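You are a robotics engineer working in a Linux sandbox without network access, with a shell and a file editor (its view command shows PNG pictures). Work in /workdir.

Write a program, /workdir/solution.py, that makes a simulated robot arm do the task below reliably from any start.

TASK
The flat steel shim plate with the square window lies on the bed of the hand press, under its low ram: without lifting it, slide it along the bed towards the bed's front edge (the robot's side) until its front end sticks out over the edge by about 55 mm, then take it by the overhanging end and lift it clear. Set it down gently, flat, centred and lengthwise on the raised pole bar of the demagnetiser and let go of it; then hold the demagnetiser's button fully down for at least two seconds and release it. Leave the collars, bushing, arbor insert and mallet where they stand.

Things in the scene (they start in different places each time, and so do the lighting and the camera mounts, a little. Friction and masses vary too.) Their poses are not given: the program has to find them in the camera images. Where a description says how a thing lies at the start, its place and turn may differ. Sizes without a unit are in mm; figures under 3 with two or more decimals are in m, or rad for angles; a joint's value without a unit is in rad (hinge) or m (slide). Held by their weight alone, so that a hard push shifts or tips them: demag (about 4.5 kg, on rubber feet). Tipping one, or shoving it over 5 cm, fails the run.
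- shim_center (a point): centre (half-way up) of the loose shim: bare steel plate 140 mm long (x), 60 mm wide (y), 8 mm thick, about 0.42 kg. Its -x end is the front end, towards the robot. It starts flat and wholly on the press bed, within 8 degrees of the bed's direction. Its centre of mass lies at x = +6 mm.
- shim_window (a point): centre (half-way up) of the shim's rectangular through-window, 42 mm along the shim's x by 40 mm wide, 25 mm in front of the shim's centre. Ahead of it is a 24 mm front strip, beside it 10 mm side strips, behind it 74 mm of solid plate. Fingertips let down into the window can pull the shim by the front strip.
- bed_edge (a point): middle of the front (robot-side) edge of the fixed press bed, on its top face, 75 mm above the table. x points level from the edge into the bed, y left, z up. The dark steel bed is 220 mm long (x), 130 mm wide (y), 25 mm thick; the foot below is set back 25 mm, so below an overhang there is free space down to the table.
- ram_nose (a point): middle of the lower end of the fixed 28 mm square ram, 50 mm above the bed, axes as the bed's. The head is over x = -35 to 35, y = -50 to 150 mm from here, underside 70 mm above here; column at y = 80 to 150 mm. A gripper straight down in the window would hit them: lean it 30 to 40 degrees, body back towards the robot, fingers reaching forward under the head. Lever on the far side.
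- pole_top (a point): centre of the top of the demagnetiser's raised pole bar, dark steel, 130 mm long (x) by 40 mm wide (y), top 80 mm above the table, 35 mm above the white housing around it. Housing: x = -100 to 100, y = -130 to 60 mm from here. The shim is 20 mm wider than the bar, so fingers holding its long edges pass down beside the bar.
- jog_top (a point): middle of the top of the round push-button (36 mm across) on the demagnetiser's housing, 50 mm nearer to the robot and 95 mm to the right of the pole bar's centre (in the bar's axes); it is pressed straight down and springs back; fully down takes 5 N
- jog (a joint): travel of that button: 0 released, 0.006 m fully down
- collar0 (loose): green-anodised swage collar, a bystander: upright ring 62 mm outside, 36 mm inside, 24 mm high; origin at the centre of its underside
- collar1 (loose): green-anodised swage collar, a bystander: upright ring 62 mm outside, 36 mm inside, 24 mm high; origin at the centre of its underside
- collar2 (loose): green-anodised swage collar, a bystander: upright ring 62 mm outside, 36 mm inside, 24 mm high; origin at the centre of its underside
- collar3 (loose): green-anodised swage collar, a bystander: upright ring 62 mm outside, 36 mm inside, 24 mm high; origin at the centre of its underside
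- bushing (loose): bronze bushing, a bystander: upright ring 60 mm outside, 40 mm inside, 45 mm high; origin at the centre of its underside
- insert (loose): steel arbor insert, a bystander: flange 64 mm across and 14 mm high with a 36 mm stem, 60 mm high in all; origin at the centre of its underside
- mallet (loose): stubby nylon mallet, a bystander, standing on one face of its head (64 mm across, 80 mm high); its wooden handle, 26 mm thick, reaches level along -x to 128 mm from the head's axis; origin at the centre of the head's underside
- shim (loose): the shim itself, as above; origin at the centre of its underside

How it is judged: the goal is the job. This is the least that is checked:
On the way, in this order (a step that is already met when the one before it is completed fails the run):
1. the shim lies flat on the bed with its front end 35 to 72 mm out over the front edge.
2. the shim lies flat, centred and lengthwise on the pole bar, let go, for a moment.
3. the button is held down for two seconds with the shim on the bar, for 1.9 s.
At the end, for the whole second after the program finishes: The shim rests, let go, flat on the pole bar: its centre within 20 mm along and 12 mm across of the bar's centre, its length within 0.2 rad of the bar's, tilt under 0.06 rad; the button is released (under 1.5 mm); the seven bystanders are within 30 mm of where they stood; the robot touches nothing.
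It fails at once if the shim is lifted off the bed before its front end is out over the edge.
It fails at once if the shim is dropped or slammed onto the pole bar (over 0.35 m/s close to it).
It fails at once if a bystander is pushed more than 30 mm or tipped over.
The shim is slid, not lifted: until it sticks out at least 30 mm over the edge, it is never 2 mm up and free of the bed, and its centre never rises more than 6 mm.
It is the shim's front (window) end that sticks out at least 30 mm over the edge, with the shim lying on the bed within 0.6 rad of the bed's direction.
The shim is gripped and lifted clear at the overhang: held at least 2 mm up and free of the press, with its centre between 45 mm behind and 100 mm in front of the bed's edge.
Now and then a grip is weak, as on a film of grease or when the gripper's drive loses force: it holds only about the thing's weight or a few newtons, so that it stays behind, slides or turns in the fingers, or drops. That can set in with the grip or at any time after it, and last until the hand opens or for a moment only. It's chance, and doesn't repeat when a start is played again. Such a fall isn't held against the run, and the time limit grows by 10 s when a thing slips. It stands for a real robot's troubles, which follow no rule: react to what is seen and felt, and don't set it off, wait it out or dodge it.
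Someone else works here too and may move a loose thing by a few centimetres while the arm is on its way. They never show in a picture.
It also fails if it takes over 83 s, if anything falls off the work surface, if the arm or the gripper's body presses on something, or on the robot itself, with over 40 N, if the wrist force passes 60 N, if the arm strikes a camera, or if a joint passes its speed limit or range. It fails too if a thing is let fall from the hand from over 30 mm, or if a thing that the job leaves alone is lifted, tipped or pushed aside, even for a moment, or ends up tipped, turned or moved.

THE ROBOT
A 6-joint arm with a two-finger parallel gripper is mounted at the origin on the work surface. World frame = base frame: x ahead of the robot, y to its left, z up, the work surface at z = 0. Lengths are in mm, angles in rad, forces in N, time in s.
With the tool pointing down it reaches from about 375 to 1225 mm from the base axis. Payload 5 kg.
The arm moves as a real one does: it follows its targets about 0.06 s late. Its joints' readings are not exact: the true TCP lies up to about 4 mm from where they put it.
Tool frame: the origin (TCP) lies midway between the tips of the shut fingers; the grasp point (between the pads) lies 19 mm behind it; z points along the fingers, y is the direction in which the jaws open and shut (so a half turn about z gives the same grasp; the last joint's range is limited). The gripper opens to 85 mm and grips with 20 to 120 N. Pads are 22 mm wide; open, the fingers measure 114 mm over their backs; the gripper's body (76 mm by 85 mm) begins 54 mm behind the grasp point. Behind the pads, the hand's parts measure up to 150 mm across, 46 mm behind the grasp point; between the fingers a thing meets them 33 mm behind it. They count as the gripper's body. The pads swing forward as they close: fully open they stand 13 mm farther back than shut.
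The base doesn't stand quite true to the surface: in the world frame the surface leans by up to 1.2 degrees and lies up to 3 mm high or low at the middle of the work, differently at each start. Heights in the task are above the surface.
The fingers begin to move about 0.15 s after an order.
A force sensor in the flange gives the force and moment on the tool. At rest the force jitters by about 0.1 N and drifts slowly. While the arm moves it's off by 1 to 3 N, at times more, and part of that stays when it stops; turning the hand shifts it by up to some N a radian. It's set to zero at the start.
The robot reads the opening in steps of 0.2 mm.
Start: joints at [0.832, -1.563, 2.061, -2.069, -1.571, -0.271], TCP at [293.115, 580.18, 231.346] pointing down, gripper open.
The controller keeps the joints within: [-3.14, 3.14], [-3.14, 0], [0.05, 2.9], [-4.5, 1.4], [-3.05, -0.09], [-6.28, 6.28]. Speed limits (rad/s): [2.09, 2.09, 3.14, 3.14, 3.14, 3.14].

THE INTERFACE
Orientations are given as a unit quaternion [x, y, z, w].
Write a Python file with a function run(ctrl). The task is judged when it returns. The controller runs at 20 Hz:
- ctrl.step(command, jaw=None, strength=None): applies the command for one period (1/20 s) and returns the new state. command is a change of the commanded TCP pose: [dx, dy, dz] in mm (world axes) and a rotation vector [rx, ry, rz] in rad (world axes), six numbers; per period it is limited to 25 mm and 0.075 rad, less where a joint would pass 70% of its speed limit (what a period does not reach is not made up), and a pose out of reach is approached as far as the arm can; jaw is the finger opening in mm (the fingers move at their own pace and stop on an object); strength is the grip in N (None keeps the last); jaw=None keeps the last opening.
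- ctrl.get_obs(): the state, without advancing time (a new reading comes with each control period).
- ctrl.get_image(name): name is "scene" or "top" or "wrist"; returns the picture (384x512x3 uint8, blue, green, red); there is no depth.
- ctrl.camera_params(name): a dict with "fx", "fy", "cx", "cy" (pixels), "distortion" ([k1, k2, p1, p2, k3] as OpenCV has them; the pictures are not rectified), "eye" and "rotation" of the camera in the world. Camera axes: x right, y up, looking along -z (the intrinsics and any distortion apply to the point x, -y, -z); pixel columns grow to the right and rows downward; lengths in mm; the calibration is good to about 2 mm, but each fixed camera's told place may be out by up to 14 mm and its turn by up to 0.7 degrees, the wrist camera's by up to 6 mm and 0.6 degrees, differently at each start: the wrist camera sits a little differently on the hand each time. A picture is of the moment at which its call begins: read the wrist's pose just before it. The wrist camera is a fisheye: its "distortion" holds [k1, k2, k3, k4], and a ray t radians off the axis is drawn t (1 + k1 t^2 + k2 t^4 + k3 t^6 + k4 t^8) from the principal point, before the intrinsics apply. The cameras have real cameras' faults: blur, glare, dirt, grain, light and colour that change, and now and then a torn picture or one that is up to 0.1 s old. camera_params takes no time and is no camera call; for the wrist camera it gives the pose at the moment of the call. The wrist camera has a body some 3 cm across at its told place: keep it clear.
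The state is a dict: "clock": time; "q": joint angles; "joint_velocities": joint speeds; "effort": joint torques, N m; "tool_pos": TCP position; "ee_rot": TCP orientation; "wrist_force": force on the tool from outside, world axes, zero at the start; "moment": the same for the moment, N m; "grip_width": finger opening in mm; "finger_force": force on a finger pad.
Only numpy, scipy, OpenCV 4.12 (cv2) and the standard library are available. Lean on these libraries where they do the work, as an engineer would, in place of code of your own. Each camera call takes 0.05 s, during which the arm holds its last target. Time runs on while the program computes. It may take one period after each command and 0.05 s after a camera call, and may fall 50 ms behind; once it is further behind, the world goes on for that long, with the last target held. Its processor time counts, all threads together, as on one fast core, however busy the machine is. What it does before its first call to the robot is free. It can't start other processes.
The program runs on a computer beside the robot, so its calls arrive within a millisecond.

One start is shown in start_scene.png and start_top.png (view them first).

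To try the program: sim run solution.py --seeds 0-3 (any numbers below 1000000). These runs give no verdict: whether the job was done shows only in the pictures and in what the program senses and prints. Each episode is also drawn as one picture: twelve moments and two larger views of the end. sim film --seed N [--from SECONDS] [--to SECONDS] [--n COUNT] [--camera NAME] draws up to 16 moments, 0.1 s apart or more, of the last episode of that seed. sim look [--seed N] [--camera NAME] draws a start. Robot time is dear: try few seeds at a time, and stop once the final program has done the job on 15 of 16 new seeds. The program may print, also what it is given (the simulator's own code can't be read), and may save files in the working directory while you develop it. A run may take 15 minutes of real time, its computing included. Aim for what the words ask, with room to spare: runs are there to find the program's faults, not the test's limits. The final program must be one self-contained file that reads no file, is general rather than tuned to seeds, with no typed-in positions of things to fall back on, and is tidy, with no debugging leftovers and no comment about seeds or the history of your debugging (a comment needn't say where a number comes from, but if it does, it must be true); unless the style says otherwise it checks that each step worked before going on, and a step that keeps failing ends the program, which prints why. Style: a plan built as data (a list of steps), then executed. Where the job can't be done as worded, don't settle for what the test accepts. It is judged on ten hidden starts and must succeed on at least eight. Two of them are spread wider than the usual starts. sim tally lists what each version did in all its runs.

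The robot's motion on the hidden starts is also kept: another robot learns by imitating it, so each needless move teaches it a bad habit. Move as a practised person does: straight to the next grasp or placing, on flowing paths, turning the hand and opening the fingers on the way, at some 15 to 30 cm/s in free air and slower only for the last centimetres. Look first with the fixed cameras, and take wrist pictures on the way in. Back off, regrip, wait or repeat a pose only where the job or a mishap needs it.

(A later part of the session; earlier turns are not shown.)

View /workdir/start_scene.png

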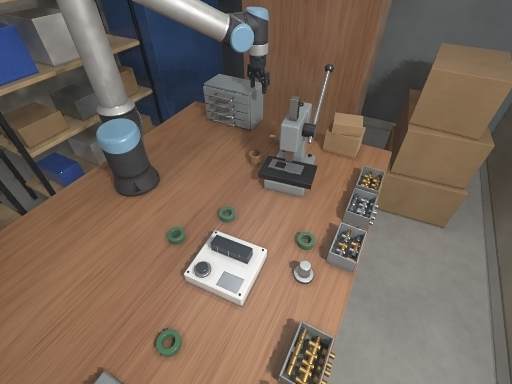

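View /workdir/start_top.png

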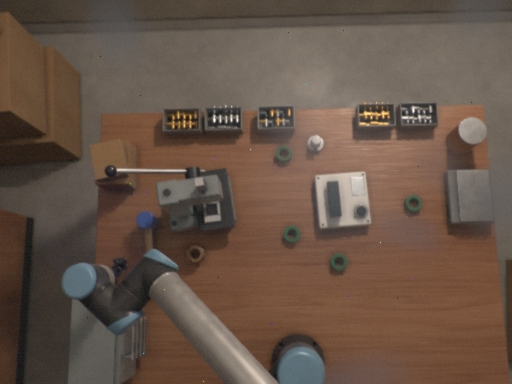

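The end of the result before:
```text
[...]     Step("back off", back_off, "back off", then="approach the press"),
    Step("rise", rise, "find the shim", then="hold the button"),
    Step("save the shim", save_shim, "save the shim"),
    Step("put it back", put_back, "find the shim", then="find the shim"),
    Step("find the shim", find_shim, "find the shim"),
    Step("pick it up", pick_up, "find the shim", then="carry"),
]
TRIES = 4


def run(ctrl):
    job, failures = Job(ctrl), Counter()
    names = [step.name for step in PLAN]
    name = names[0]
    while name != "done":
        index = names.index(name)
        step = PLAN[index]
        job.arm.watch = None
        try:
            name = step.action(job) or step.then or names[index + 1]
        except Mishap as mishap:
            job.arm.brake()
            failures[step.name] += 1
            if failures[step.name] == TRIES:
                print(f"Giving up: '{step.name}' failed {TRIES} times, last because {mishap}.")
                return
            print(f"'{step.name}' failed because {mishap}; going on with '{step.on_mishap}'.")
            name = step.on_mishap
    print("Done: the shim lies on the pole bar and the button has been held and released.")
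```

```bash
cd /workdir && cat -n solution.py | sed -n 1,480p
```

```bash
cd /workdir && cat -n solution.py | sed -n 481,1000p
```

```bash
cd /workdir && cat dev/wrap.py dev/ren.py dev/ed.py dev/lg.py; sim tally
```

```text
     1	"""Slide the shim off the press bed, lay it on the demagnetiser and hold the button.
     2	
     3	Things are found by matching their edge models to the pictures: roughly with the fixed
     4	cameras, then closely with the wrist camera on the way in. Heights are confirmed by touch.
     5	The job itself is the list PLAN at the end of this file. Units: mm, rad, N, s.
     6	"""
     7	from collections import Counter, namedtuple
     8	from contextlib import suppress
     9	from copy import copy
    10	
    11	import cv2
    12	import numpy as np
    13	from scipy.ndimage import maximum_filter
    14	from scipy.spatial.transform import Rotation
    15	
    16	cv2.setNumThreads(1)
    17	
    18	
    19	class Mishap(Exception):
    20	    """A step did not work; the message says why."""
    21	
    22	
    23	def require(condition, complaint):
    24	    if not condition:
    25	        raise Mishap(complaint)
    26	
    27	
    28	# ---------------------------------------------------------------- geometry
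    29	
    30	class Pose:
    31	    """A rigid frame. Calling it takes points from the frame to its parent."""
    32	
    33	    def __init__(self, pos=(0, 0, 0), rot=np.eye(3)):
    34	        self.pos, self.rot = np.array(pos, float), np.array(rot, float)
    35	
    36	    @staticmethod
    37	    def at(x=0.0, y=0.0, z=0.0, yaw=0.0, pitch=0.0, roll=0.0):
    38	        return Pose((x, y, z), Rotation.from_euler("ZYX", (yaw, pitch, roll)).as_matrix())
    39	
    40	    def __call__(self, points):
    41	        return np.asarray(points, float) @ self.rot.T + self.pos
    42	
    43	    def __matmul__(self, other):
    44	        return Pose(self(other.pos), self.rot @ other.rot)
    45	
    46	    @property
    47	    def inv(self):
    48	        return Pose(-self.pos @ self.rot, self.rot.T)
    49	
    50	    @property
    51	    def angles(self):
    52	        """Yaw, pitch and roll."""
    53	        return Rotation.from_matrix(self.rot).as_euler("ZYX")
    54	
    55	    def nudged(self, change):
    56	        """The frame after a shift and a turn (rotation vector) in its own axes."""
    57	        return self @ Pose(change[:3], cv2.Rodrigues(np.array(change[3:], float))[0])
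    58	
    59	    def raised(self, height):
    60	        return Pose(self.pos + (0, 0, height), self.rot)
    61	
    62	
    63	DOWN = Pose.at(roll=np.pi)
    64	
    65	
    66	def hand(x, y, z, lean=0.0):
    67	    """A tool pose with the fingers down, reaching forward (+x) by lean; camera on the +x side."""
    68	    return Pose.at(x, y, z, pitch=-lean) @ DOWN
    69	
    70	
    71	def tool_pose(state):
    72	    return Pose(state["tool_pos"], Rotation.from_quat(state["ee_rot"]).as_matrix())
    73	
    74	
    75	def pad_setback(width):
    76	    """How far the fingertips stand behind the TCP at this opening."""
    77	    return 13.3 * (max(width, 0) / 85) ** 2.5
    78	
    79	
    80	# ---------------------------------------------------------------- edge models
    81	
    82	def outline(corners):
    83	    return list(zip(corners, corners[1:] + corners[:1]))
    84	
    85	
    86	def rectangle(x0, x1, y0, y1, z):
    87	    return outline([(x0, y0, z), (x1, y0, z), (x1, y1, z), (x0, y1, z)])
    88	
    89	
    90	def circle(x, y, z, radius):
    91	    return outline([(x + radius * np.cos(a), y + radius * np.sin(a), z)
    92	                    for a in np.arange(12) * np.pi / 6])
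    93	
    94	
    95	class Model:
    96	    """Points along a thing's edges, and boxes (x0, x1, y0, y1, z0, z1) that can hide edges."""
    97	
    98	    def __init__(self, lines, boxes, spacing):
    99	        points, along = [], []
   100	        for a, b in np.array(lines, float):
   101	            length = np.linalg.norm(b - a)
   102	            n = max(1, round(length / spacing))
   103	            points.append(a + np.outer((np.arange(n) + 0.5) / n, b - a))
   104	            along.append(np.tile((b - a) / length, (n, 1)))
   105	        self.points, self.along = np.vstack(points), np.vstack(along)
   106	        self.boxes = np.array(boxes, float).reshape(-1, 3, 2)
   107	
   108	    def weights(self, seen):
   109	        """Weights of the points in view. Crosswise edges count as much as all others together,
   110	        since the long edges alone fit anywhere along a thing; a mere few points count for less."""
   111	        crosswise = np.abs(self.along[seen, 1]) > 0.7
   112	        return 0.5 / (np.where(crosswise, crosswise.sum(), (~crosswise).sum()) + 4)
   113	
   114	
   115	# Frames: the press at bed_edge, the demagnetiser at pole_top, the shim at the centre of its
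   116	# top face, the pads in the tool frame. Sizes the task does not give were measured in pictures.
   117	BED_HEIGHT, POLE_HEIGHT, HOUSING_DEPTH = 75, 80, 35
   118	HEAD_FRONT, RAM_FRONT, RAM_NOSE = 75, 96, 50
   119	POLE_END = 65
   120	BUTTON, BUTTON_TRAVEL = (-50, -95, -15), 6
   121	SHIM_END, SHIM_WIDTH, SHIM_THICKNESS, SHIM_BALANCE = 70, 60, 8, 6
   122	SHIM_WEIGHT = 4.1
   123	WINDOW_FRONT, WINDOW_BACK, WINDOW_SIDE = -46, -4, 20
   124	PAD_HALF_WIDTH, LINK_HALF_WIDTH = 11, 19
   125	
   126	BED_LINES = rectangle(0, 220, -65, 65, 0) + rectangle(0, 220, -65, 65, -25)
   127	PRESS_BOXES = [(0, 220, -65, 65, -25, 0), (79, 145, -48, 150, 122, 220),
   128	               (97, 124, -13.5, 13.5, 51, 310), (75, 145, 80, 150, -50, 220)]
   129	PRESS_FAR = Model(BED_LINES + rectangle(75, 145, -50, 150, 220) + rectangle(75, 145, -50, 80, 120),
   130	                  PRESS_BOXES, 10)
   131	PRESS = Model(BED_LINES + [((96.5, -12, 51), (96.5, 12, 51)), ((96.5, 14, 54), (96.5, 14, 96)),
   132	                           ((96.5, -14, 54), (96.5, -14, 96)), ((79, -42, 122), (79, 72, 122))],
   133	              PRESS_BOXES, 6)
   134	DEMAG = Model(rectangle(-65, 65, -20, 20, 0) + rectangle(-65, 65, -20, 20, -35)
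   135	              + rectangle(-100, 100, -130, 60, -40) + rectangle(10, 80, -120, -70, -35)
   136	              + circle(*BUTTON, 18),
   137	              [(-65, 65, -20, 20, -35, 0), (-98, 98, -128, 58, -75, -40)], 8)
   138	SHIM = Model(rectangle(-70, 70, -30, 30, 0) + rectangle(-46, -4, -20, 20, 0)
   139	             + rectangle(-70, 70, -30, 30, -8) + rectangle(-46, -4, -20, 20, -8),
   140	             [(-70, -45.8, -30, 30, -9, 0), (-4.2, 70, -30, 30, -9, 0),
   141	              (-70, 70, 19.8, 30, -9, 0), (-70, 70, -30, -19.8, -9, 0)], 4)
   142	SHIM_TOP = Model(rectangle(-70, 70, -30, 30, 0) + rectangle(-46, -4, -20, 20, 0), [], 6)
   143	RING_RADIUS, RING_HEIGHTS = 31, (14, 24, 45)  # the insert's flange, a collar, the bushing
   144	RING = Model(circle(0, 0, 0, RING_RADIUS), [], 5)
   145	OPEN_PADS = Model([line for s in (1, -1) for line in (
   146	    ((8.5, 43.7 * s, -15.5), (8.5, 49.2 * s, -15.5)), ((5, 42.7 * s, -14.5), (-8, 42.7 * s, -14.5)),
   147	    ((-11.5, 42.7 * s, -19), (-11.5, 42.7 * s, -31)), ((9.5, 50.2 * s, -18), (9.5, 50.2 * s, -23)))],
   148	    [], 1)
   149	
   150	
   151	def hand_boxes(width):
   152	    """The parts of the hand that stand in the wrist camera's view."""
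   153	    half, tip = width / 2, -pad_setback(width)
   154	    finger = [(-12, 12, half + 0.5, half + 15, tip - 40, tip),
   155	              (-17, 17, half - 3, half + 38, -66, tip - 36),
   156	              (-20, 20, half / 2 - 5, half / 2 + 56, -95, -66)]
   157	    other = [(x0, x1, -y1, -y0, z0, z1) for x0, x1, y0, y1, z0, z1 in finger]
   158	    return np.array([(-18, 18, -45, 45, -130, -83)] + finger + other).reshape(-1, 3, 2)
   159	
   160	
   161	# ---------------------------------------------------------------- vision
   162	
   163	def hidden(eye, points, boxes):
   164	    """Which of the points lie behind one of the boxes."""
   165	    ray = (points - eye)[:, None, :] + 1e-9
   166	    a, b = (boxes[:, :, 0] + 0.3 - eye) / ray, (boxes[:, :, 1] - 0.3 - eye) / ray
   167	    enter, leave = np.minimum(a, b).max(2), np.maximum(a, b).min(2)
   168	    return ((enter < leave) & (enter < 1) & (leave > 0)).any(1)
   169	
   170	
   171	def edge_field(image):
   172	    """Cosine and sine of twice the edge direction at each pixel, faded out towards the grain."""
   173	    gx, gy = cv2.Scharr(image, -1, 1, 0), cv2.Scharr(image, -1, 0, 1)
   174	    xx, yy, xy = (cv2.transform(m, np.ones((1, 3))) for m in (gx * gx, gy * gy, gx * gy))
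   175	    scale = xx + yy + 6 * np.median((xx + yy)[::4, ::4]) + 20
   176	    return (yy - xx) / scale, -2 * xy / scale
   177	
   178	
   179	def sample(image, pixels):
   180	    return cv2.remap(image, pixels.astype(np.float32), None, cv2.INTER_LINEAR,
   181	                     borderMode=cv2.BORDER_REPLICATE)
   182	
   183	
   184	class View:
   185	    """One picture, with the camera that took it."""
   186	
   187	    def __init__(self, ctrl, name):
   188	        params = ctrl.camera_params(name)
   189	        picture = ctrl.get_image(name)
   190	        self.K = np.array([[params["fx"], 0, params["cx"]], [0, params["fy"], params["cy"]], [0, 0, 1]])
   191	        self.distortion = np.array(params["distortion"], float)
   192	        self.lens = cv2.fisheye if name == "wrist" else cv2
   193	        self.pose = Pose(params["eye"], Rotation.from_quat(params["rotation"]).as_matrix() * (1, -1, -1))
   194	        self.image = cv2.GaussianBlur(np.sqrt(picture.astype(np.float32) + 8), (0, 0), 0.7)
   195	        self.field = edge_field(self.image)
   196	        self.obstacles = []
   197	        self.climb = 0.0  # how far the camera has risen in the 0.1 s by which a picture may be old
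   198	
   199	    def undelayed(self, pose, before):
   200	        """The pose without that change of height which an old picture would explain."""
   201	        return pose.raised(-np.clip(pose.pos[2] - before.pos[2], *sorted((0, self.climb))))
   202	
   203	    def behind(self, pose, model):
   204	        """The same view, knowing that this thing hides what lies behind it."""
   205	        view = copy(self)
   206	        view.obstacles = self.obstacles + [(pose, model.boxes)]
   207	        return view
   208	
   209	    def project(self, points):
   210	        local = self.pose.inv(points).reshape(-1, 1, 3)
   211	        return self.lens.projectPoints(local, np.zeros(3), np.zeros(3), self.K, self.distortion)[0][:, 0]
   212	
   213	    def visible(self, model, pose):
   214	        points = pose(model.points)
   215	        pixels = self.project(points)
   216	        seen = (self.pose.inv(points)[:, 2] > 10) & ((pixels > 3) & (pixels < (508, 380))).all(1)
   217	        for frame, boxes in self.obstacles + [(pose, model.boxes)]:
   218	            seen &= ~hidden(frame.inv(self.pose.pos), frame.inv(points), boxes)
   219	        return seen
   220	
   221	    def edges(self, model, pose):
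   222	        """Which of the model's points are visible, their pixels and their edges' directions."""
   223	        seen = self.visible(model, pose)
   224	        require(seen.sum() >= 20, "the thing is out of the camera's sight")
   225	        pixels = self.project(pose(model.points[seen]))
   226	        tangents = self.project(pose(model.points[seen] + model.along[seen])) - pixels
   227	        return seen, pixels, tangents / (np.linalg.norm(tangents, axis=1, keepdims=True) + 1e-9)
   228	
   229	    def support(self, model, pose, shifts=np.zeros((1, 2))):
   230	        """How well the picture's edges bear the pose out, up to 1, for each shift in pixels."""
   231	        seen, pixels, tangents = self.edges(model, pose)
   232	        twice = 2 * np.arctan2(tangents[:, 1], tangents[:, 0])
   233	        cos2, sin2 = (sample(f, pixels + shifts[:, None]) for f in self.field)
   234	        return (cos2 * np.cos(twice) + sin2 * np.sin(twice)) @ model.weights(seen)
   235	
   236	    def rectified(self, frame, corner, size, cell):
   237	        """The picture as it falls on a plane parallel to the frame's xy plane."""
   238	        to = self.pose.inv @ frame
   239	        to_ray = np.column_stack([to.rot[:, :2] * cell, to(corner)])
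   240	        maps = self.lens.initUndistortRectifyMap(self.K, self.distortion, np.linalg.inv(to_ray),
   241	                                                 np.eye(3), size, cv2.CV_32FC1)
   242	        return cv2.remap(self.image, *maps, cv2.INTER_LINEAR, borderMode=cv2.BORDER_REPLICATE)
   243	
   244	
   245	class Search:
   246	    """A grid of shifts (+-reach) and turns (+-turn) in a frame's xy plane."""
   247	
   248	    def __init__(self, frame, reach, turn, cell, turn_step):
   249	        self.frame, self.cell = frame, cell
   250	        self.nx, self.ny = (int(r / cell) for r in reach)
   251	        self.yaws = turn_step * np.arange(-int(turn / turn_step), int(turn / turn_step) + 1)
   252	
   253	    def pose(self, index):
   254	        k, row, col = index
   255	        return self.frame @ Pose.at((col - self.nx) * self.cell, (row - self.ny) * self.cell, 0, self.yaws[k])
   256	
   257	    def scores(self, view, model):
   258	        """Agreement of the model's level edges with the picture, for every pose of the grid."""
   259	        level = view.visible(model, self.frame) & (np.abs(model.along[:, 2]) < 0.1)
   260	        scores = np.zeros((len(self.yaws), 2 * self.ny + 1, 2 * self.nx + 1), np.float32)
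   261	        _, high, wide = scores.shape
   262	        for z in np.unique(model.points[level, 2]):
   263	            here = level & (model.points[:, 2] == z)
   264	            spots = np.outer(np.exp(1j * self.yaws), model.points[here, :2] @ (1, 1j)) / self.cell
   265	            cols, rows = np.rint(spots.real).astype(int), np.rint(spots.imag).astype(int)
   266	            corner = ((cols.min() - self.nx) * self.cell, (rows.min() - self.ny) * self.cell, z)
   267	            cols, rows = cols - cols.min(), rows - rows.min()
   268	            cos2, sin2 = edge_field(view.rectified(self.frame, corner,
   269	                                                   (cols.max() + wide, rows.max() + high), self.cell))
   270	            headings = np.round(np.angle(model.along[here, :2] @ (1, 1j)) % np.pi, 3)
   271	            for heading in np.unique(headings):
   272	                for k, twice in enumerate(2 * (heading + self.yaws)):
   273	                    match = cv2.addWeighted(cos2, np.cos(twice), sin2, np.sin(twice), 0)
   274	                    for col, row in zip(cols[k, headings == heading], rows[k, headings == heading]):
   275	                        scores[k] += match[row:row + high, col:col + wide]
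   276	        return scores / max(level.sum(), 1)
   277	
   278	    def best(self, view, model):
   279	        scores = self.scores(view, model)
   280	        return self.pose(np.unravel_index(scores.argmax(), scores.shape))
   281	
   282	
   283	def nearest_edges(view, pixels, tangents, reach):
   284	    """Normals of the edges, offsets along them to the picture's edges, and weights."""
   285	    normals = tangents[:, ::-1] * (1, -1)
   286	    across = np.arange(-reach - 1, reach + 1.01, 0.5)
   287	    profile = sum(sample(view.image, (pixels + s * tangents)[:, None] + across[:, None] * normals[:, None])
   288	                  for s in (-1.5, 0, 1.5)) / 3
   289	    slope = np.linalg.norm(profile[:, 2:] - profile[:, :-2], axis=2)
   290	    before, middle, after, across = slope[:, :-2], slope[:, 1:-1], slope[:, 2:], across[2:-2]
   291	    peaks = middle * (middle > before) * (middle >= after)
   292	    k = np.arange(len(pixels)), (peaks * np.exp(-0.5 * (across / reach) ** 2)).argmax(1)
   293	    offsets = across[k[1]] + 0.25 * (before - after)[k] / np.minimum((before - 2 * middle + after)[k], -1e-3)
   294	    return normals, offsets, peaks[k] ** 2 / (peaks[k] ** 2 + 0.3)
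   295	
   296	
   297	def refine(view, model, guess, spread, reaches=(4, 3, 2)):
   298	    """Pull a pose onto the picture's edges. spread: the guess's uncertainty on its six axes."""
   299	    change = np.zeros(6)
   300	    for reach in reaches:
   301	        seen, pixels, tangents = view.edges(model, guess.nudged(change * spread))
   302	        points = model.points[seen]
   303	        normals, offsets, weights = nearest_edges(view, pixels, tangents, reach)
   304	        jacobian = np.column_stack([
   305	            ((view.project(guess.nudged((change + 0.01 * axis) * spread)(points)) - pixels) * normals).sum(1)
   306	            for axis in np.eye(6)]) / 0.01
   307	        step = np.zeros(6)
   308	        for scale in np.geomspace(reach / 2, 0.7, 6):
   309	            w = 0.5 * weights / (1 + ((jacobian @ step - offsets) / scale) ** 2) ** 1.5
   310	            step = np.linalg.solve(jacobian.T @ (jacobian * w[:, None]) + np.eye(6),
   311	                                   jacobian.T @ (w * offsets) - change)
   312	        change += step
   313	    return guess.nudged(change * spread)
   314	
   315	
   316	def best_of(candidates):
   317	    """Of several (pose, support) pairs, the best supported."""
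   318	    return max(candidates, key=lambda candidate: candidate[1])
   319	
   320	
   321	def locate(view, model, guesses, reach, turn, spread, cell=2.0):
   322	    """The best supported pose near one of the guesses, and its support."""
   323	    starts = guesses[:1] + [Search(guess, reach, turn, cell, 0.035).best(view, model) for guess in guesses]
   324	    found = [(guesses[0], 0.0)]
   325	    for start in starts:
   326	        with suppress(Mishap):
   327	            pose = refine(view, model, start, spread)
   328	            found.append((pose, view.support(model, pose)[0]))
   329	    return best_of(found)
   330	
   331	
   332	def locate_on_table(views, model, height):
   333	    """A thing's rough pose in the arm's workspace: the place on which the fixed cameras agree."""
   334	    search = Search(Pose((600, 0, height)), (330, 600), 0.75, 6, 0.07)
   335	    maps = [search.scores(view, model) for view in views]
   336	    slack = (3, 7, 7)
   337	    agreement = sum(maximum_filter(scores, slack) for scores in maps) / len(maps)
   338	    centre = np.unravel_index(agreement.argmax(), agreement.shape)
   339	    near = tuple(slice(max(c - s // 2, 0), c + s // 2 + 1) for c, s in zip(centre, slack))
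   340	    poses = [search.pose(np.add(np.unravel_index(scores[near].argmax(), scores[near].shape),
   341	                                [part.start for part in near])) for scores in maps]
   342	    return (Pose.at(*np.mean([p.pos for p in poses], 0), np.mean([p.angles[0] for p in poses])),
   343	            agreement.max())
   344	
   345	
   346	def mount_correction(view, tool):
   347	    """The wrist camera's mounting error, in the tool frame, from where the open pads appear,
   348	    and the support for it."""
   349	    shifts = np.mgrid[-20:21, -20:21].reshape(2, -1).T
   350	    candidates = []
   351	    for depth in (-4, 0, 4):
   352	        guess = tool @ Pose((0, 0, depth))
   353	        shift = shifts[view.support(OPEN_PADS, guess, shifts).argmax()]
   354	        per_pixel = view.pose.inv(guess(OPEN_PADS.points))[:, 2].mean() / view.K[0, 0]
   355	        guess = Pose(view.pose.rot[:, :2] @ shift * per_pixel) @ guess
   356	        pads = refine(view, OPEN_PADS, guess, (4, 4, 4, 0.003, 0.003, 0.015))
   357	        candidates.append((pads.inv @ tool, view.support(OPEN_PADS, pads)[0]))
   358	    return best_of(candidates)
   359	
   360	
   361	# ---------------------------------------------------------------- motion
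   362	
   363	PERIOD = 0.05
   364	CRUISE, CAREFUL, CREEP = 280, 110, 12
   365	TURN_RATE = 1.1
   366	FORCE_LIMIT = 35
   367	
   368	
   369	class Arm:
   370	    """Moves the hand along smooth strokes. Strokes that overlap in time add up, so corners
   371	    are rounded and a corrected goal bends the path instead of starting a new one."""
   372	
   373	    def __init__(self, ctrl):
   374	        self.ctrl = ctrl
   375	        self.states = [ctrl.get_obs()]
   376	        self.sent = self.coordinates(self.tool)
   377	        self.pending = np.zeros((0, 6))
   378	        self.stride = 0.0
   379	        self.jaw = self.strength = None
   380	        self.watch = None  # called after each period of a move
   381	
   382	    @staticmethod
   383	    def coordinates(pose):
   384	        return np.r_[pose.pos, (pose @ DOWN).angles]
   385	
   386	    @property
   387	    def tool(self):
   388	        return tool_pose(self.states[-1])
   389	
   390	    @property
   391	    def goal(self):
   392	        return Pose.at(*(self.sent + self.pending.sum(0))) @ DOWN
   393	
   394	    @property
   395	    def width(self):
   396	        return self.states[-1]["grip_width"]
   397	
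   398	    @property
   399	    def squeeze(self):
   400	        return self.states[-1]["finger_force"]
   401	
   402	    def recent(self, key, periods):
   403	        return np.array([state[key] for state in self.states[-periods:]])
   404	
   405	    def force(self, periods=1):
   406	        return np.median(self.recent("wrist_force", periods), 0)
   407	
   408	    def jaw_moment(self):
   409	        """The moment about the jaws' axis, less the share of the hand's own acceleration."""
   410	        before, middle, after = self.recent("tool_pos", 3)
   411	        acceleration = (before - 2 * middle + after) / PERIOD ** 2 / 1000
   412	        along, across = self.tool.rot.T[:2]
   413	        return self.states[-1]["moment"] @ across + 0.3 * acceleration @ along
   414	
   415	    @property
   416	    def unbroken(self):
   417	        """Whether the last periods followed each other without a pause for a picture."""
   418	        return np.ptp(self.recent("clock", 5)) < 4.5 * PERIOD
   419	
   420	    def glide(self, pose, speed=CRUISE, ramp=8):
   421	        """Start a stroke from the present goal to this pose; it speeds up over ramp periods."""
   422	        change = self.coordinates(pose) - self.coordinates(self.goal)
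   423	        duration = max(np.linalg.norm(change[:3]) / speed, np.linalg.norm(change[3:]) / TURN_RATE)
   424	        shares = np.convolve(np.ones(int(duration / PERIOD) + 1), np.hanning(ramp + 2)[1:-1])
   425	        stroke = np.outer(shares / shares.sum(), change)
   426	        self.pending = np.pad(self.pending, ((0, max(len(stroke) - len(self.pending), 0)), (0, 0)))
   427	        self.pending[:len(stroke)] += stroke
   428	
   429	    def tick(self, extra=(0, 0, 0)):
   430	        """One control period: the next bit of the strokes, plus an extra shift."""
   431	        change = np.r_[extra, 0, 0, 0] + self.pending[:1].sum(0)
   432	        before, after = (Rotation.from_euler("ZYX", c[3:]) for c in (self.sent, self.sent + change))
   433	        self.sent, self.pending = self.sent + change, self.pending[1:]
   434	        self.states.append(self.ctrl.step(np.r_[change[:3], (after * before.inv()).as_rotvec()],
   435	                                          jaw=self.jaw, strength=self.strength))
   436	        self.stride = max(np.linalg.norm(change[:3]), 0.7 * self.stride)
   437	        if np.linalg.norm(self.sent[:3] - self.tool.pos) > 4 + 1.5 * self.stride:
   438	            self.sent = self.coordinates(self.tool) + change  # the controller cut the move short
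   439	
   440	    def run(self, left=0, until=None):
   441	        """Move until only left periods of the strokes remain. True if until() cut that short."""
   442	        while len(self.pending) > left:
   443	            self.tick()
   444	            if until and until():
   445	                return True
   446	            if np.linalg.norm(self.force()) > FORCE_LIMIT:
   447	                self.stop(3 * self.force() / np.linalg.norm(self.force()))
   448	                raise Mishap("the hand ran into something")
   449	            if self.watch:
   450	                self.watch()
   451	        return False
   452	
   453	    def wait(self, seconds, until=None):
   454	        """Let the strokes go on, or hold still, for this long or until the condition holds."""
   455	        for _ in range(round(seconds / PERIOD)):
   456	            if until and until():
   457	                break
   458	            self.tick()
   459	
   460	    def stop(self, give=(0, 0, 0)):
   461	        """Stop at a contact: take back the part of the move that the arm has yet to make."""
   462	        self.pending = self.pending[:0]
   463	        self.tick(self.tool.pos + give - self.sent[:3])
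   464	
   465	    def brake(self):
   466	        """Come to rest within two periods."""
   467	        self.pending = self.pending[:2] * np.array([[0.5], [0.15]])[:len(self.pending)]
   468	        self.wait(4 * PERIOD)
   469	
   470	    def ease_in(self, shift):
   471	        """Let the strokes run out into a slow drift, at which a picture is sharp and current."""
   472	        self.run(left=2)
   473	        self.glide(Pose(shift) @ self.goal, 25, 3)
   474	        self.run(left=len(self.pending) - 3)
   475	
   476	    def feel_down(self, depth, threshold=3, speed=CREEP):
   477	        """Creep on below the present goal until the hand is pushed back. True if it was."""
   478	        self.glide(self.goal.raised(-depth), speed, 3)
   479	        touched = self.run(until=lambda: self.force()[2] - self.force(14)[2] > threshold)
   480	        self.stop()
```

```text
   481	        return touched
   482	
   483	
   484	# ---------------------------------------------------------------- what the robot knows
   485	
   486	GOOD_FIT, SURE_FIT = 0.32, 0.6
   487	RESTING = (3, 3, 2, 0.005, 0.005, 0.03)
   488	STANDING = (5, 5, 5, 0.012, 0.012, 0.03)
   489	TUMBLED = (5, 5, 6, 0.1, 0.1, 0.05)
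   490	PINCH = (0, 0, -18)  # where the pads hold the shim, in the tool frame
   491	END_FOR_END = Pose.at(yaw=np.pi)
   492	
   493	
   494	class Job:
   495	    """The arm and the latest poses of the press (bed), the demagnetiser (pole) and the shim.
   496	    While the shim is held, grip is its pose in the tool frame."""
   497	
   498	    def __init__(self, ctrl):
   499	        self.ctrl, self.arm = ctrl, Arm(ctrl)
   500	        self.mount = Pose()
   501	        self.bed = self.pole = self.shim = self.grip = None
   502	        self.load = 0.0  # the moment about the jaws' axis that the hand should feel
   503	
   504	    def look(self):
   505	        """A wrist picture; its tool attribute is the hand's pose at that moment."""
   506	        state = self.ctrl.get_obs()
   507	        view = View(self.ctrl, "wrist")
   508	        view.tool = tool_pose(state)
   509	        view.pose = view.tool @ self.mount @ view.tool.inv @ view.pose
   510	        view.obstacles = [(view.tool, hand_boxes(state["grip_width"]))]
   511	        view.climb = view.tool.pos[2] - self.arm.recent("tool_pos", 3)[0, 2]
   512	        return view
   513	
   514	    def see(self, *finders):
   515	        """Apply the finders to one wrist picture, and to further ones if that was spoilt."""
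   516	        for looks_left in (2, 1, 0):
   517	            view = self.look()
   518	            try:
   519	                for finder in finders:
   520	                    finder(view)
   521	                return
   522	            except Mishap:
   523	                if not looks_left:
   524	                    raise
   525	                self.arm.tick()
   526	
   527	    def find_bed(self, view):
   528	        bed, support = locate(view, PRESS, [self.bed.raised(z) for z in (-6, 0, 6)], (48, 48), 0.11,
   529	                              STANDING, 3)
   530	        require(support > GOOD_FIT, "the press is not recognised in the wrist picture")
   531	        self.bed = bed
   532	
   533	    def track_bed(self, view):
   534	        """Correct the press's pose from close by, and the shim's with it, if enough of it shows."""
   535	        bed, support = locate(view.behind(self.shim, SHIM), PRESS, [self.bed], (20, 26), 0.08, STANDING)
   536	        if support > GOOD_FIT:
   537	            bed = view.undelayed(bed, self.bed)
   538	            self.bed, self.shim = bed, bed @ self.bed.inv @ self.shim
   539	
   540	    def find_shim_on_bed(self, view):
   541	        """Look for the shim where it is expected, or failing that anywhere on the bed."""
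   542	        view = view.behind(self.bed, PRESS)
   543	        found = (None, 0)
   544	        if self.shim:
   545	            seen = self.bed.inv @ self.shim
   546	            guess = self.bed @ Pose.at(*seen.pos[:2], SHIM_THICKNESS, seen.angles[0])
   547	            found = locate(view, SHIM, [guess], (15, 15), 0.15, RESTING, 1.5)
   548	        if found[1] < SURE_FIT:
   549	            guesses = [self.bed @ Pose((x, 0, SHIM_THICKNESS)) for x in (25, 80, 125)]
   550	            shim, support = locate(view, SHIM, guesses, (30, 40), 0.3, RESTING)
   551	            if support > found[1] + 0.1 and view.visible(SHIM, shim).sum() > 70:  # a glimpse is no proof
   552	                found = shim, support
   553	        require(found[1] > GOOD_FIT, "the shim is not to be seen on the bed")
   554	        self.shim = view.undelayed(found[0], self.shim or found[0])
   555	
   556	    def find_pole(self, view):
   557	        view = view.behind(view.tool @ self.grip if self.grip else self.shim, SHIM)
   558	        found = locate(view, DEMAG, [self.pole], (70, 70), 0.25, STANDING, 3)
   559	        if found[1] < SURE_FIT:
   560	            found = best_of([found, locate(view, DEMAG, [self.pole.raised(z) for z in (-7, 7)], (70, 70),
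   561	                                           0.25, STANDING, 3)])
   562	        require(found[1] > GOOD_FIT, "the demagnetiser is not recognised in the wrist picture")
   563	        self.pole = view.undelayed(found[0], self.pole)
   564	
   565	    def check_on_pole(self, view):
   566	        """See that the shim lies flat, centred and lengthwise on the bar."""
   567	        guess = self.pole @ Pose((0, 0, SHIM_THICKNESS))
   568	        shim, support = locate(view, SHIM, [guess, guess @ END_FOR_END], (30, 24), 0.3,
   569	                               (3, 3, 3, 0.02, 0.02, 0.03))
   570	        require(support > GOOD_FIT, "the shim is not to be seen on the bar")
   571	        self.shim = shim
   572	        self.find_pole(view)
   573	        self.shim = view.undelayed(shim, guess)
   574	        require(self.on_pole, "the shim does not lie centred on the bar")
   575	
   576	    def check_hold(self, view):
   577	        """See that the shim still sits in the fingers as it did."""
   578	        require(self.holding, "the shim has dropped out of the fingers")
   579	        shim = refine(view, SHIM, view.tool @ self.grip, (2, 2, 2, 0.02, 0.03, 0.02))
   580	        slip = self.grip.inv @ view.tool.inv @ shim
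   581	        require(view.support(SHIM, shim)[0] > GOOD_FIT and np.linalg.norm(slip.pos) < 7
   582	                and abs(slip.angles[1]) < 0.075, "the shim has slipped in the fingers")
   583	
   584	    def feel_opening(self):
   585	        require(self.holding, "the shim has dropped out of the fingers")
   586	
   587	    def feel_hold(self):
   588	        """The shim's weight makes a negative moment, which shrinks if it turns or slides."""
   589	        self.feel_opening()
   590	        require(not self.arm.unbroken or -0.25 < self.arm.jaw_moment() - self.load < 0.13,
   591	                "the load on the hand has changed")
   592	
   593	    def find_shim_in_hand(self, view):
   594	        """Measure how the shim has turned and slid between the pads: from level to hanging."""
   595	        self.feel_opening()
   596	        held = view.tool @ self.grip
   597	        pinch = Pose(view.tool(PINCH), held.rot)
   598	        heavy_end = np.sign(SHIM_BALANCE - held.inv(pinch.pos)[0])
   599	        pitch = np.arctan2(-held.rot[2, 0], held.rot[2, 2])
   600	        guesses = [pinch @ Pose.at(pitch=heavy_end * droop - pitch) @ pinch.inv @ held
   601	                   for droop in np.arange(-0.3, 1.65, 0.1)]
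   602	        shim, support = locate(view, SHIM, guesses, (30, 0), 0, (4, 1, 5, 0.005, 0.06, 0.005), 1.5)
   603	        require(support > GOOD_FIT, "the shim is not to be seen in the fingers")
   604	        self.shim, self.grip = shim, view.tool.inv @ shim
   605	
   606	    def find_tumbled_shim(self, view, guess):
   607	        """The shim's pose near a guess, flat or leaning on something, and its support."""
   608	        view = view.behind(self.bed, PRESS).behind(self.pole, DEMAG)
   609	        found = locate(view, SHIM, [guess], (36, 36), 0.15, TUMBLED)
   610	        if found[1] < 0.75:
   611	            level = Pose.at(*guess.pos, guess.angles[0])
   612	            guesses = [level @ Pose.at(pitch=pitch, roll=roll)
   613	                       for pitch in (-0.5, -0.25, 0, 0.25, 0.5) for roll in (-0.35, 0, 0.35)]
   614	            found = best_of([found, locate(view, SHIM, guesses, (24, 24), 0.15, TUMBLED)])
   615	        return found
   616	
   617	    def table_at(self, point):
   618	        """A level frame on the table below the point; its height is judged from the nearer machine."""
   619	        frame, height = min((self.bed, BED_HEIGHT), (self.pole, POLE_HEIGHT),
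   620	                            key=lambda pair: np.linalg.norm(pair[0].pos - point))
   621	        return Pose(frame((*frame.inv(point)[:2], -height)))
   622	
   623	    @property
   624	    def holding(self):
   625	        return self.grip is not None and self.arm.width > SHIM_WIDTH - 6
   626	
   627	    @property
   628	    def overhang(self):
   629	        return -self.bed.inv(self.shim((-SHIM_END, 0, 0)))[0]
   630	
   631	    @property
   632	    def on_bed(self):
   633	        lying = self.bed.inv @ self.shim
   634	        return ((np.abs(lying.pos - (100, 0, SHIM_THICKNESS)) < (110, 60, 7)).all()
   635	                and (np.abs(lying.angles) < (0.6, 0.1, 0.1)).all())
   636	
   637	    @property
   638	    def on_pole(self):
   639	        lying = self.pole.inv @ self.shim
   640	        return ((np.abs(lying.pos - (0, 0, SHIM_THICKNESS)) < (12, 7, 12)).all()
   641	                and (np.abs(np.sin(lying.angles)) < (0.1, 0.08, 0.08)).all())
   642	
   643	
   644	# ---------------------------------------------------------------- at the press
   645	
   646	OVERHANG, LEAST_OVERHANG = 55, 45
   647	GRIP_LEAN = 0.17
   648	CAMERA_X, CAMERA_Z, CAMERA_ROOM = 65.5, -142.6, 30  # the wrist camera on the tool; its berth
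   649	SENSOR = (0, 0, -290)  # the point on the tool about which moments are read
   650	HEEL = (-PAD_HALF_WIDTH, 0, 0)  # the shut fingers' lowest corner when they lean
   651	JAW_CLEAR, FIRM, LOOSE = 78, 110, 20
   652	CARRY_HEIGHT = 28
   653	
   654	
   655	def lean_under_head(x):
   656	    """The least lean that keeps the wrist camera off the press's head and the finger links off
   657	    its ram, the heel standing on the bed at x."""
   658	    leans = np.arange(GRIP_LEAN, 1.05, 0.01)
   659	    cos, sin = np.cos(leans), np.sin(leans)
   660	    camera_gap = HEAD_FRONT - x - (PAD_HALF_WIDTH + CAMERA_X) * cos - CAMERA_Z * sin
   661	    link_gap = (RAM_FRONT - x) * cos + RAM_NOSE * sin - PAD_HALF_WIDTH - LINK_HALF_WIDTH
   662	    clear = (camera_gap > CAMERA_ROOM) & (link_gap > 3)
   663	    require(clear.any(), "the window is too far under the press's head")
   664	    return leans[clear.argmax()]
   665	
   666	
   667	def pose_in_window(job):
   668	    """The tool pose with the fingertips in the window, down at the level of the bed."""
   669	    x, y, z = job.bed.inv(job.shim((WINDOW_FRONT + 14, 0, -SHIM_THICKNESS)))
   670	    return job.bed @ hand(x, y, z, lean_under_head(x)) @ Pose(HEEL).inv
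   671	
   672	
   673	def survey(job):
   674	    for _ in range(3):
   675	        mount, support = mount_correction(View(job.ctrl, "wrist"), job.arm.tool)
   676	        if support > SURE_FIT and np.linalg.norm(mount.pos) < 11:
   677	            job.mount = mount
   678	            break
   679	    views = [View(job.ctrl, name) for name in ("top", "scene")]
   680	    job.bed, support = locate_on_table(views, PRESS_FAR, BED_HEIGHT)
   681	    require(support > 0.35, "the fixed cameras do not show the press")
   682	    job.pole, support = locate_on_table(views, DEMAG, POLE_HEIGHT)
   683	    require(support > 0.35, "the fixed cameras do not show the demagnetiser")
   684	
   685	
   686	def approach_press(job):
   687	    arm = job.arm
   688	    arm.jaw = 0
   689	    viewpoint = job.bed @ hand(-35, 0, 85, 0.45)
   690	    arm.glide(Pose(arm.goal.pos, viewpoint.rot), ramp=10)  # turn early, for a steady picture
   691	    arm.glide(viewpoint, ramp=10)
   692	    arm.run(left=3)
   693	    job.see(job.find_bed, job.find_shim_on_bed)
   694	    return "grip the overhang" if job.overhang > LEAST_OVERHANG else None
   695	
   696	
   697	def hook_window(job):
   698	    arm = job.arm
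   699	    for _ in range(3):  # more than once only if the shim has been moved meanwhile
   700	        target = pose_in_window(job)
   701	        arm.glide(target @ Pose((0, 0, -36)), 200)
   702	        arm.ease_in(7 * target.rot[:, 2])
   703	        job.see(job.track_bed, job.find_shim_on_bed)
   704	        if np.linalg.norm(pose_in_window(job).pos - target.pos) < 18:
   705	            break
   706	    arm.glide(pose_in_window(job).raised(3), CAREFUL, 6)
   707	    if job.bed.inv(arm.goal(HEEL))[0] > 5:
   708	        arm.run(left=2)
   709	        require(arm.feel_down(10), "the fingertips do not find the bed")
   710	        arm.glide(arm.goal.raised(3), CAREFUL, 2)
   711	    arm.run()
   712	    job.see(job.find_shim_on_bed)
   713	    x, y, z = job.shim.inv(arm.goal(HEEL))
   714	    require(WINDOW_FRONT < x < WINDOW_BACK and abs(y) < WINDOW_SIDE - 7 and z < -1,
   715	            "the fingertips are not down in the window")
   716	
   717	
   718	def slide_out(job):
   719	    """Pull on the window's front wall, the hand coming upright as it leaves the head."""
   720	    arm = job.arm
   721	    _, y, z = job.bed.inv(arm.goal(HEEL))
   722	    wall = SHIM_END + WINDOW_FRONT - OVERHANG
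   723	    arm.glide(job.bed @ hand(wall, y, z, GRIP_LEAN) @ Pose(HEEL).inv, CAREFUL)
   724	    free = arm.force()[2]
   725	    while arm.run(until=lambda: arm.force()[2] - free > 8):
   726	        arm.tick((0, 0, 0.5))  # the fingertips rub on the bed
   727	    job.shim = job.bed @ Pose((SHIM_END - OVERHANG, y, SHIM_THICKNESS))
   728	    job.see(job.track_bed, job.find_shim_on_bed)
   729	    if 30 < job.overhang < OVERHANG - 6:
   730	        arm.glide(Pose(job.bed.rot[:, 0] * (job.overhang - OVERHANG)) @ arm.goal, CAREFUL, 6)
   731	        arm.run()
   732	        job.see(job.track_bed, job.find_shim_on_bed)
   733	    require(job.overhang > LEAST_OVERHANG, f"the shim sticks out by only {job.overhang:.0f} mm")
   734	
   735	
   736	def pose_at_overhang(job, height):
   737	    """The tool pose with the pads astride the overhanging end, clear of the bed's edge."""
   738	    return job.shim @ hand(job.overhang - SHIM_END - 22, 0, height, GRIP_LEAN) @ Pose(PINCH).inv
   739	
   740	
   741	def close_on_shim(job, strength):
   742	    """Close the fingers on the shim's long edges, which centres it between them."""
   743	    arm = job.arm
   744	    arm.jaw, arm.strength, job.load = 0, strength, arm.jaw_moment()
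   745	    arm.wait(0.8, until=lambda: arm.squeeze > strength / 2 or arm.width < SHIM_WIDTH - 6)
   746	    require(abs(arm.width - SHIM_WIDTH) < 6, "the fingers have not closed on the shim's edges")
   747	    require(arm.squeeze > strength / 2, "the grip is weak")
   748	    job.grip = arm.tool.inv @ job.shim
   749	    job.grip.pos[1] = 0
   750	
   751	
   752	def grip_overhang(job):
   753	    arm = job.arm
   754	    arm.jaw = JAW_CLEAR
   755	    arm.glide(pose_at_overhang(job, 28), 150)
   756	    arm.run(left=1)
   757	    job.see(job.find_shim_on_bed)
   758	    arm.wait(1, until=lambda: arm.width > SHIM_WIDTH - 22)
   759	    arm.glide(pose_at_overhang(job, -SHIM_THICKNESS / 2), CAREFUL)
   760	    free = arm.force(4)[2]
   761	    if arm.run(left=2, until=lambda: arm.force()[2] - free > 8):
   762	        arm.stop((0, 0, 2))
   763	        raise Mishap("a finger has landed on something")
   764	    close_on_shim(job, FIRM)
   765	
   766	
   767	def lift_clear(job):
   768	    arm = job.arm
   769	    arm.glide(arm.goal.raised(CARRY_HEIGHT), CAREFUL, 7)
   770	    arm.wait(2 * PERIOD)
   771	    arm.strength = FIRM
   772	    arm.run(left=3)
   773	    lever = arm.tool.rot @ (job.grip((SHIM_BALANCE, 0, 0)) - SENSOR) / 1000
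   774	    expected = job.load + np.cross(lever, (0, 0, -SHIM_WEIGHT)) @ arm.tool.rot[:, 1]
   775	    job.load = arm.jaw_moment()
   776	    require(abs(job.load - expected) < 0.2, "the hand does not carry the shim's weight")
   777	    job.see(job.check_hold)
   778	
   779	
   780	# ---------------------------------------------------------------- at the demagnetiser
   781	
   782	# Button force against downward travel per period: slow before the stop, settle at 12 N.
   783	PRESS_LAW = ((2, 4, 6.5, 8, 12, 32), (0.75, 0.35, 0.25, 0.07, 0, -0.4))
   784	HOLD_TIME = 2.4
   785	
   786	
   787	def shim_on_pole(job, slope=0.0):
   788	    """The held shim's pose on the bar, or sloping up from where it rests against the bar's end."""
   789	    end = np.copysign(POLE_END, slope)
   790	    way_round = END_FOR_END if job.grip.rot[1, 1] > 0 else Pose()
   791	    return (job.pole @ Pose.at(end, pitch=slope)
   792	            @ Pose((12 * np.sin(slope) - end, 0, SHIM_THICKNESS)) @ way_round)
   793	
   794	
   795	def droop(job):
   796	    """How far the shim has turned in the fingers from a level hold; zero if it has not."""
   797	    fingers = (job.pole.inv @ shim_on_pole(job) @ job.grip.inv).rot[:, 2]
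   798	    lean = np.arctan2(fingers[0], -fingers[2])
   799	    return 0.0 if -0.06 < lean < GRIP_LEAN + 0.06 else lean - np.clip(lean, 0, GRIP_LEAN)
   800	
   801	
   802	def over_pole(job, height):
   803	    """The tool pose that holds the shim at this height above its place on the bar.
   804	    A drooping shim is held higher, and a little beyond the bar's end."""
   805	    slope = droop(job)
   806	    clear = job.pole.rot @ (10 * np.sin(slope) ** 3, 0, height * (1 + abs(np.sin(slope))))
   807	    return Pose(clear) @ shim_on_pole(job, slope) @ job.grip.inv
   808	
   809	
   810	def carry(job):
   811	    arm = job.arm
   812	    hanging = abs(droop(job)) > 0.6
   813	    speed = 150 if hanging else CRUISE
   814	    arm.watch = job.feel_opening if hanging else job.feel_hold
   815	    aim = over_pole(job, CARRY_HEIGHT + 4)
   816	    climb = aim.pos[2] - arm.goal.pos[2]
   817	    if climb > 28:
   818	        arm.glide(arm.goal.raised(climb), 150)
   819	        arm.run(left=3)
   820	    way = aim.pos - arm.goal.pos
   821	    aim.pos -= way * 30 / max(np.linalg.norm(way), 30)  # the wrist camera decides the last stretch
   822	    start, end = job.bed.inv(arm.goal.pos), job.bed.inv(aim.pos)
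   823	    beside = -110  # keep in front of the press's head until the hand has passed it
   824	    if start[1] > beside > end[1]:
   825	        via = start + (end - start) * (start[1] - beside) / (start[1] - end[1])
   826	        via[0] = min(via[0], 5)
   827	        arm.glide(Pose(job.bed(via), arm.goal.rot), speed, 10)
   828	        arm.run(left=9)
   829	    arm.glide(aim, speed, 10)
   830	    arm.run(left=3)
   831	    job.see(job.find_pole)
   832	    arm.glide(over_pole(job, 23), 130, 6)
   833	    arm.ease_in((0, 0, -6))
   834	    job.see(job.find_shim_in_hand if hanging else job.check_hold, job.find_pole)
   835	
   836	
   837	def set_down(job):
   838	    arm = job.arm
   839	    slope = droop(job)
   840	    arm.watch = job.feel_opening
   841	    if np.linalg.norm((over_pole(job, 17).pos - arm.goal.pos)[:2]) > 5:
   842	        arm.glide(over_pole(job, 17), CAREFUL, 5)  # line up before the fingertips pass the bar
   843	        arm.run(left=3)
   844	    arm.glide(over_pole(job, 4), 60, 5)
   845	    arm.run(left=2)
   846	    if slope:  # swing the hand down about the bar's end; the shim pivots in an eased grip
   847	        arm.strength = LOOSE
   848	        pinch = job.grip.inv(PINCH)
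   849	        for share in np.linspace(1, 0, int(abs(slope) / 0.15) + 2)[1:]:
   850	            pivot = shim_on_pole(job, share * slope)(pinch) + (0, 0, 7 * (1 - share))
   851	            arm.glide(Pose(pivot - arm.goal(PINCH)) @ arm.goal, 60, 4)
   852	            arm.run(left=3)
   853	    require(arm.feel_down(16, 6 if slope else 3), "the shim does not meet the bar")
   854	    job.shim = shim_on_pole(job)
   855	
   856	
   857	def let_go(job):
   858	    arm = job.arm
   859	    arm.jaw, job.grip = JAW_CLEAR, None
   860	    arm.wait(1, until=lambda: arm.width > SHIM_WIDTH + 3)
   861	    arm.glide(arm.goal.raised(40), 150, 7)
   862	    arm.run(left=3)
   863	    job.see(job.check_on_pole)
   864	
   865	
   866	def hold_button(job):
   867	    arm = job.arm
   868	    x, y, top = BUTTON
   869	    arm.jaw = 0
   870	    arm.glide(job.pole @ hand(x, y, 28), 200)
   871	    arm.run(left=6)
   872	    arm.glide(job.pole @ hand(x, y, top + 4), CAREFUL)
   873	    arm.run(left=2)
   874	    free, held = arm.force(7)[2], 0
   875	    for _ in range(round((HOLD_TIME + 3) / PERIOD)):
   876	        push = arm.force()[2] - free
   877	        sunk = top - job.pole.inv(arm.tool.pos)[2]
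   878	        require(sunk < BUTTON_TRAVEL + 7, "the fingertips have missed the button")
   879	        held = held + PERIOD if push > 8 and sunk > BUTTON_TRAVEL - 4.5 else 0
   880	        if held > HOLD_TIME:
   881	            return
   882	        arm.tick((0, 0, -np.interp(push, *PRESS_LAW)))
   883	    raise Mishap("the button does not go fully down")
   884	
   885	
   886	def release_button(job):
   887	    arm = job.arm
   888	    arm.glide(arm.goal.raised(45), 150)
   889	    arm.run()
   890	    job.see(job.check_on_pole)
   891	
   892	
   893	# ---------------------------------------------------------------- after a mishap
   894	
   895	def back_off(job):
   896	    """Draw the fingers back along their length, away from the press."""
   897	    job.arm.glide(job.arm.goal @ Pose((0, 0, -35)), CAREFUL)
   898	    job.arm.run(left=5)
   899	    job.grip = None
   900	
   901	
   902	def rise(job):
   903	    job.arm.glide(job.pole @ hand(*job.pole.inv(job.arm.goal.pos)[:2], 30), CAREFUL)
   904	    job.arm.run()
   905	    job.see(job.check_on_pole)
   906	
   907	
   908	def save_shim(job):
   909	    """Decide what to do with a shim that has slipped but may still be between the fingers."""
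   910	    arm = job.arm
   911	    arm.wait(0.35)
   912	    if not job.holding:
   913	        return "find the shim"
   914	    job.load = arm.jaw_moment()
   915	    job.see(job.find_shim_in_hand)
   916	    x, y, z = job.bed.inv(job.shim((SHIM_END, 0, 0)))
   917	    if x > 20 and abs(y) < 65 and z > -5 and job.bed.inv(arm.tool.pos)[0] < 10:
   918	        return "put it back"
   919	    if job.on_pole:
   920	        return "let go"
   921	    gap = over_pole(job, CARRY_HEIGHT).pos - arm.goal.pos
   922	    if np.linalg.norm(gap[:2]) < 10:
   923	        return "set down"
   924	    if gap[2] > 10 and droop(job):  # its end may rest on something, and will sink as it is lifted
   925	        arm.glide(arm.goal.raised(gap[2] + 10), CAREFUL)
   926	        arm.run()
   927	        return "save the shim"
   928	    return "carry"
   929	
   930	
   931	def put_back(job):
   932	    """Lay the shim back at the bed's edge, pivoting in an eased grip, to take a fresh one."""
   933	    arm = job.arm
   934	    arm.strength, arm.watch = LOOSE, job.feel_opening
   935	    y = np.clip(job.bed.inv(job.shim.pos)[1], -30, 30)
   936	    place = job.bed(job.grip.inv(PINCH) + (SHIM_END - OVERHANG, y, SHIM_THICKNESS + 5))
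   937	    arm.glide(Pose(place - arm.goal(PINCH)) @ arm.goal, 60)
   938	    arm.run(left=2)
   939	    arm.feel_down(7, 5)
   940	
   941	
   942	def find_shim(job):
   943	    """Open the hand, draw it up and look for the shim on the table and on both machines."""
   944	    arm = job.arm
   945	    arm.jaw, job.grip = JAW_CLEAR, None
   946	    arm.wait(1, until=lambda: arm.width > SHIM_WIDTH + 3 or arm.width < SHIM_WIDTH - 10)
   947	    table = job.table_at(arm.tool.pos)
   948	    arm.glide(Pose.at(*table((0, 0, 120)), arm.sent[3]) @ hand(0, 0, 0, GRIP_LEAN), 150)
   949	    arm.run()
   950	    found = (None, 0)
   951	    for camera, reach in (("wrist", 200), ("scene", 300), ("top", 300)):
   952	        view = job.look() if camera == "wrist" else View(job.ctrl, camera)
   953	        for height in (BED_HEIGHT + 10, SHIM_THICKNESS, POLE_HEIGHT - HOUSING_DEPTH + SHIM_THICKNESS, 28):
   954	            guess = Search(table.raised(height), (reach, reach), np.pi, 3, 0.07).best(view, SHIM_TOP)
   955	            found = best_of([found, job.find_tumbled_shim(view, guess)])
   956	            if found[1] > 0.75:
   957	                break
   958	        if found[1] > 0.6:
   959	            break
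   960	    require(found[1] > GOOD_FIT, "the shim is not to be found")
   961	    job.shim = found[0]
   962	    if job.on_bed:
   963	        return "grip the overhang" if job.overhang > LEAST_OVERHANG else "approach the press"
   964	    return "hold the button" if job.on_pole else "pick it up"
   965	
   966	
   967	def bystanders(job, view):
   968	    """Places on the table near the shim where a round thing stands."""
   969	    places = []
   970	    for height in RING_HEIGHTS:
   971	        search = Search(job.table_at(job.shim.pos).raised(height), (150, 150), 0, 3, 1)
   972	        scores = search.scores(view, RING)
   973	        places += [search.pose(i).pos for i in np.argwhere((scores > 0.5) & (scores == maximum_filter(scores, 9)))]
   974	    return np.reshape(places, (-1, 3))
   975	
   976	
   977	def room_for_hand(job, tool, rings):
   978	    """The open hand's least distance from the machines and the bystanders."""
   979	    parts = tool([(x, s * y, z) for s in (1, -1) for x in (-15, 15) for y, z in ((50, -12), (56, -45), (75, -65))]
   980	                 + [(CAMERA_X + 15, 10, CAMERA_Z), (0, 45, -220), (0, -45, -220), (45, 0, -220), (-45, 0, -220)])
   981	    gaps = [np.linalg.norm(np.maximum(np.maximum(box[:, 0] - points, points - box[:, 1]), 0), axis=1).min()
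   982	            for points, model in ((job.bed.inv(parts), PRESS), (job.pole.inv(parts), DEMAG))
   983	            for box in model.boxes if box[2, 1] > points[:, 2].min() + 12]
   984	    for ring in rings:
   985	        low = parts[parts[:, 2] < ring[2] + 25]
   986	        gaps.extend(np.linalg.norm(low[:, :2] - ring[:2], axis=1) - RING_RADIUS)
   987	    return min(gaps, default=np.inf)
   988	
   989	
   990	def pose_astride(job, station):
   991	    """The tool pose with the open fingertips at the shim's underside, this far along it."""
   992	    along = job.shim.rot[:, 0] @ job.pole.rot[:, 0] > 0
   993	    return job.shim @ Pose.at(station, 0, 0, 0 if along else np.pi) @ hand(0, 0, -SHIM_THICKNESS - pad_setback(JAW_CLEAR))
   994	
   995	
   996	def pick_up(job):
   997	    """Take the shim by its long edges from wherever it lies, as near its middle as there is room."""
   998	    arm = job.arm
   999	    above = pose_astride(job, SHIM_BALANCE).pos
  1000	    above[2] = job.table_at(above).pos[2] + 110
```

```text
import pickle, numpy as np
G={}
exec(compile(open('/workdir/solution.py').read(),'solution.py','exec'),G)
class Rec:
    def __init__(s,c): s.c=c;s.log=[];s.pics=[];s.fits=[];s.ev=[]
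    def step(s,cmd,jaw=None,strength=None):
        o=s.c.step(cmd,jaw=jaw,strength=strength);s.log.append((np.array(cmd),jaw,strength,o));return o
    def get_obs(s): return s.c.get_obs()
    def camera_params(s,n): return s.c.camera_params(n)
    def get_image(s,n):
        p=s.c.camera_params(n);o=s.c.get_obs();im=s.c.get_image(n);s.pics.append((n,p,o,im));return im
def instrument(r):
    sup=G['View'].support; names={id(v):k for k,v in G.items() if isinstance(v,G['Model'])}
    def support(self,model,pose,*a):
        q=sup(self,model,pose,*a)
        if not a: r.fits.append((self.idx,names.get(id(model)),pose.pos,pose.rot,float(q[0]),self.pose.pos,self.pose.rot))
        return q
    G['View'].support=support
    ini=G['View'].__init__
    def init(self,*a): ini(self,*a);self.idx=len(r.pics)-1
    G['View'].__init__=init
    def wrap(st):
        def act(job):
            r.ev.append((st.name,r.get_obs()['clock']));r.job=job
            out=st.action(job)
            if st.name.startswith('slide'): print('overhang %.1f'%job.overhang)
            if st.name=='release the button':
                p=job.pole.inv@job.shim;print('placed',p.pos.round(1),p.angles.round(3))
            return out
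        return st._replace(action=act)
    G['PLAN'][:]=[wrap(s) for s in G['PLAN']]
def run(ctrl,R=Rec):
    r=R(ctrl);instrument(r)
    try: G['run'](r)
    finally:
        fn='/workdir/data/cap_%d.pkl'%int(ctrl.camera_params('top')['eye'][0]*1e6)
        pickle.dump(dict(log=r.log,pics=r.pics,fits=r.fits,ev=r.ev),open(fn,'wb'));print(fn)
import sys,re,os
pre=sys.argv[1]
for l in sys.stdin:
    print(l,end='')
    m=re.match(r'seed (\d+):',l)
    if m: s=m.group(1)
    m=re.search(r'(/workdir/data/cap_\S+pkl)',l)
    if m: os.rename(m.group(1),f'/workdir/data/{pre}{s}.pkl')
def edit(pairs,f='/workdir/solution.py'):
    s=open(f).read()
    for a,b in pairs:
        assert s.count(a)==1,(s.count(a),a)
        s=s.replace(a,b)
    open(f,'w').write(s)
from off import *
d=pickle.load(open(f'/workdir/data/r{sys.argv[1]}.pkl','rb'));t0,t1=float(sys.argv[2]),float(sys.argv[3]);st=int(sys.argv[4]) if len(sys.argv)>4 else 1
L=[(t,'== '+n) for n,t in d['ev']]
for k,p in enumerate(d['pics']):
    b={}
    for f in d['fits']:
        if f[0]==k and f[4]>b.get(f[1],(0,0,0,0,-1))[4]: b[f[1]]=f
    L.append((p[2]['clock']+.001,f'pic {k} {p[0]} '+' '.join(f'{n} {show(Pose(f[2],f[3]))} {f[4]:.2f}' for n,f in b.items())))
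if st:
  for c,j,s,o in d['log'][::st]:
    R=Rotation.from_quat(o['ee_rot']);L.append((o['clock']-.001,f"v{np.linalg.norm(c[:3])*20:4.0f} {o['tool_pos']} F{o['wrist_force']} M{R.inv().apply(o['moment'])} w{o['grip_width']:.1f} ff{o['finger_force']:.0f} q3 {o['q'][2]:.2f}"))
for t,s in sorted(L):
    if t0<=t<=t1: print(f'{t:.2f}',s)
version 1, dev/cap.py: 2 runs, on seeds 0-1; peak wrist force 0 N, highest fall 0 mm, largest shift of a thing to be left alone 0 mm
version 2, dev/cap.py: 22 runs, on seeds 2-23; peak wrist force 0 N, highest fall 0 mm, largest shift of a thing to be left alone 0 mm
version 3, dev/exp1.py: 4 runs, on seeds 0-3; peak wrist force 6 N, highest fall 0 mm, largest shift of a thing to be left alone 0 mm
version 4, dev/wrap.py: 4 runs, on seeds 0-3; peak wrist force 37 N, highest fall 0 mm, largest shift of a thing to be left alone 0 mm
version 5, dev/wrap.py: 14 runs, on seeds 4-17; peak wrist force 31 N, highest fall 1 mm, largest shift of a thing to be left alone 0 mm
version 6, dev/fault.py: 13 runs, on seeds 0-9; peak wrist force 49 N, highest fall 82 mm, largest shift of a thing to be left alone 3 mm
The program as it stands hasn't run.
```

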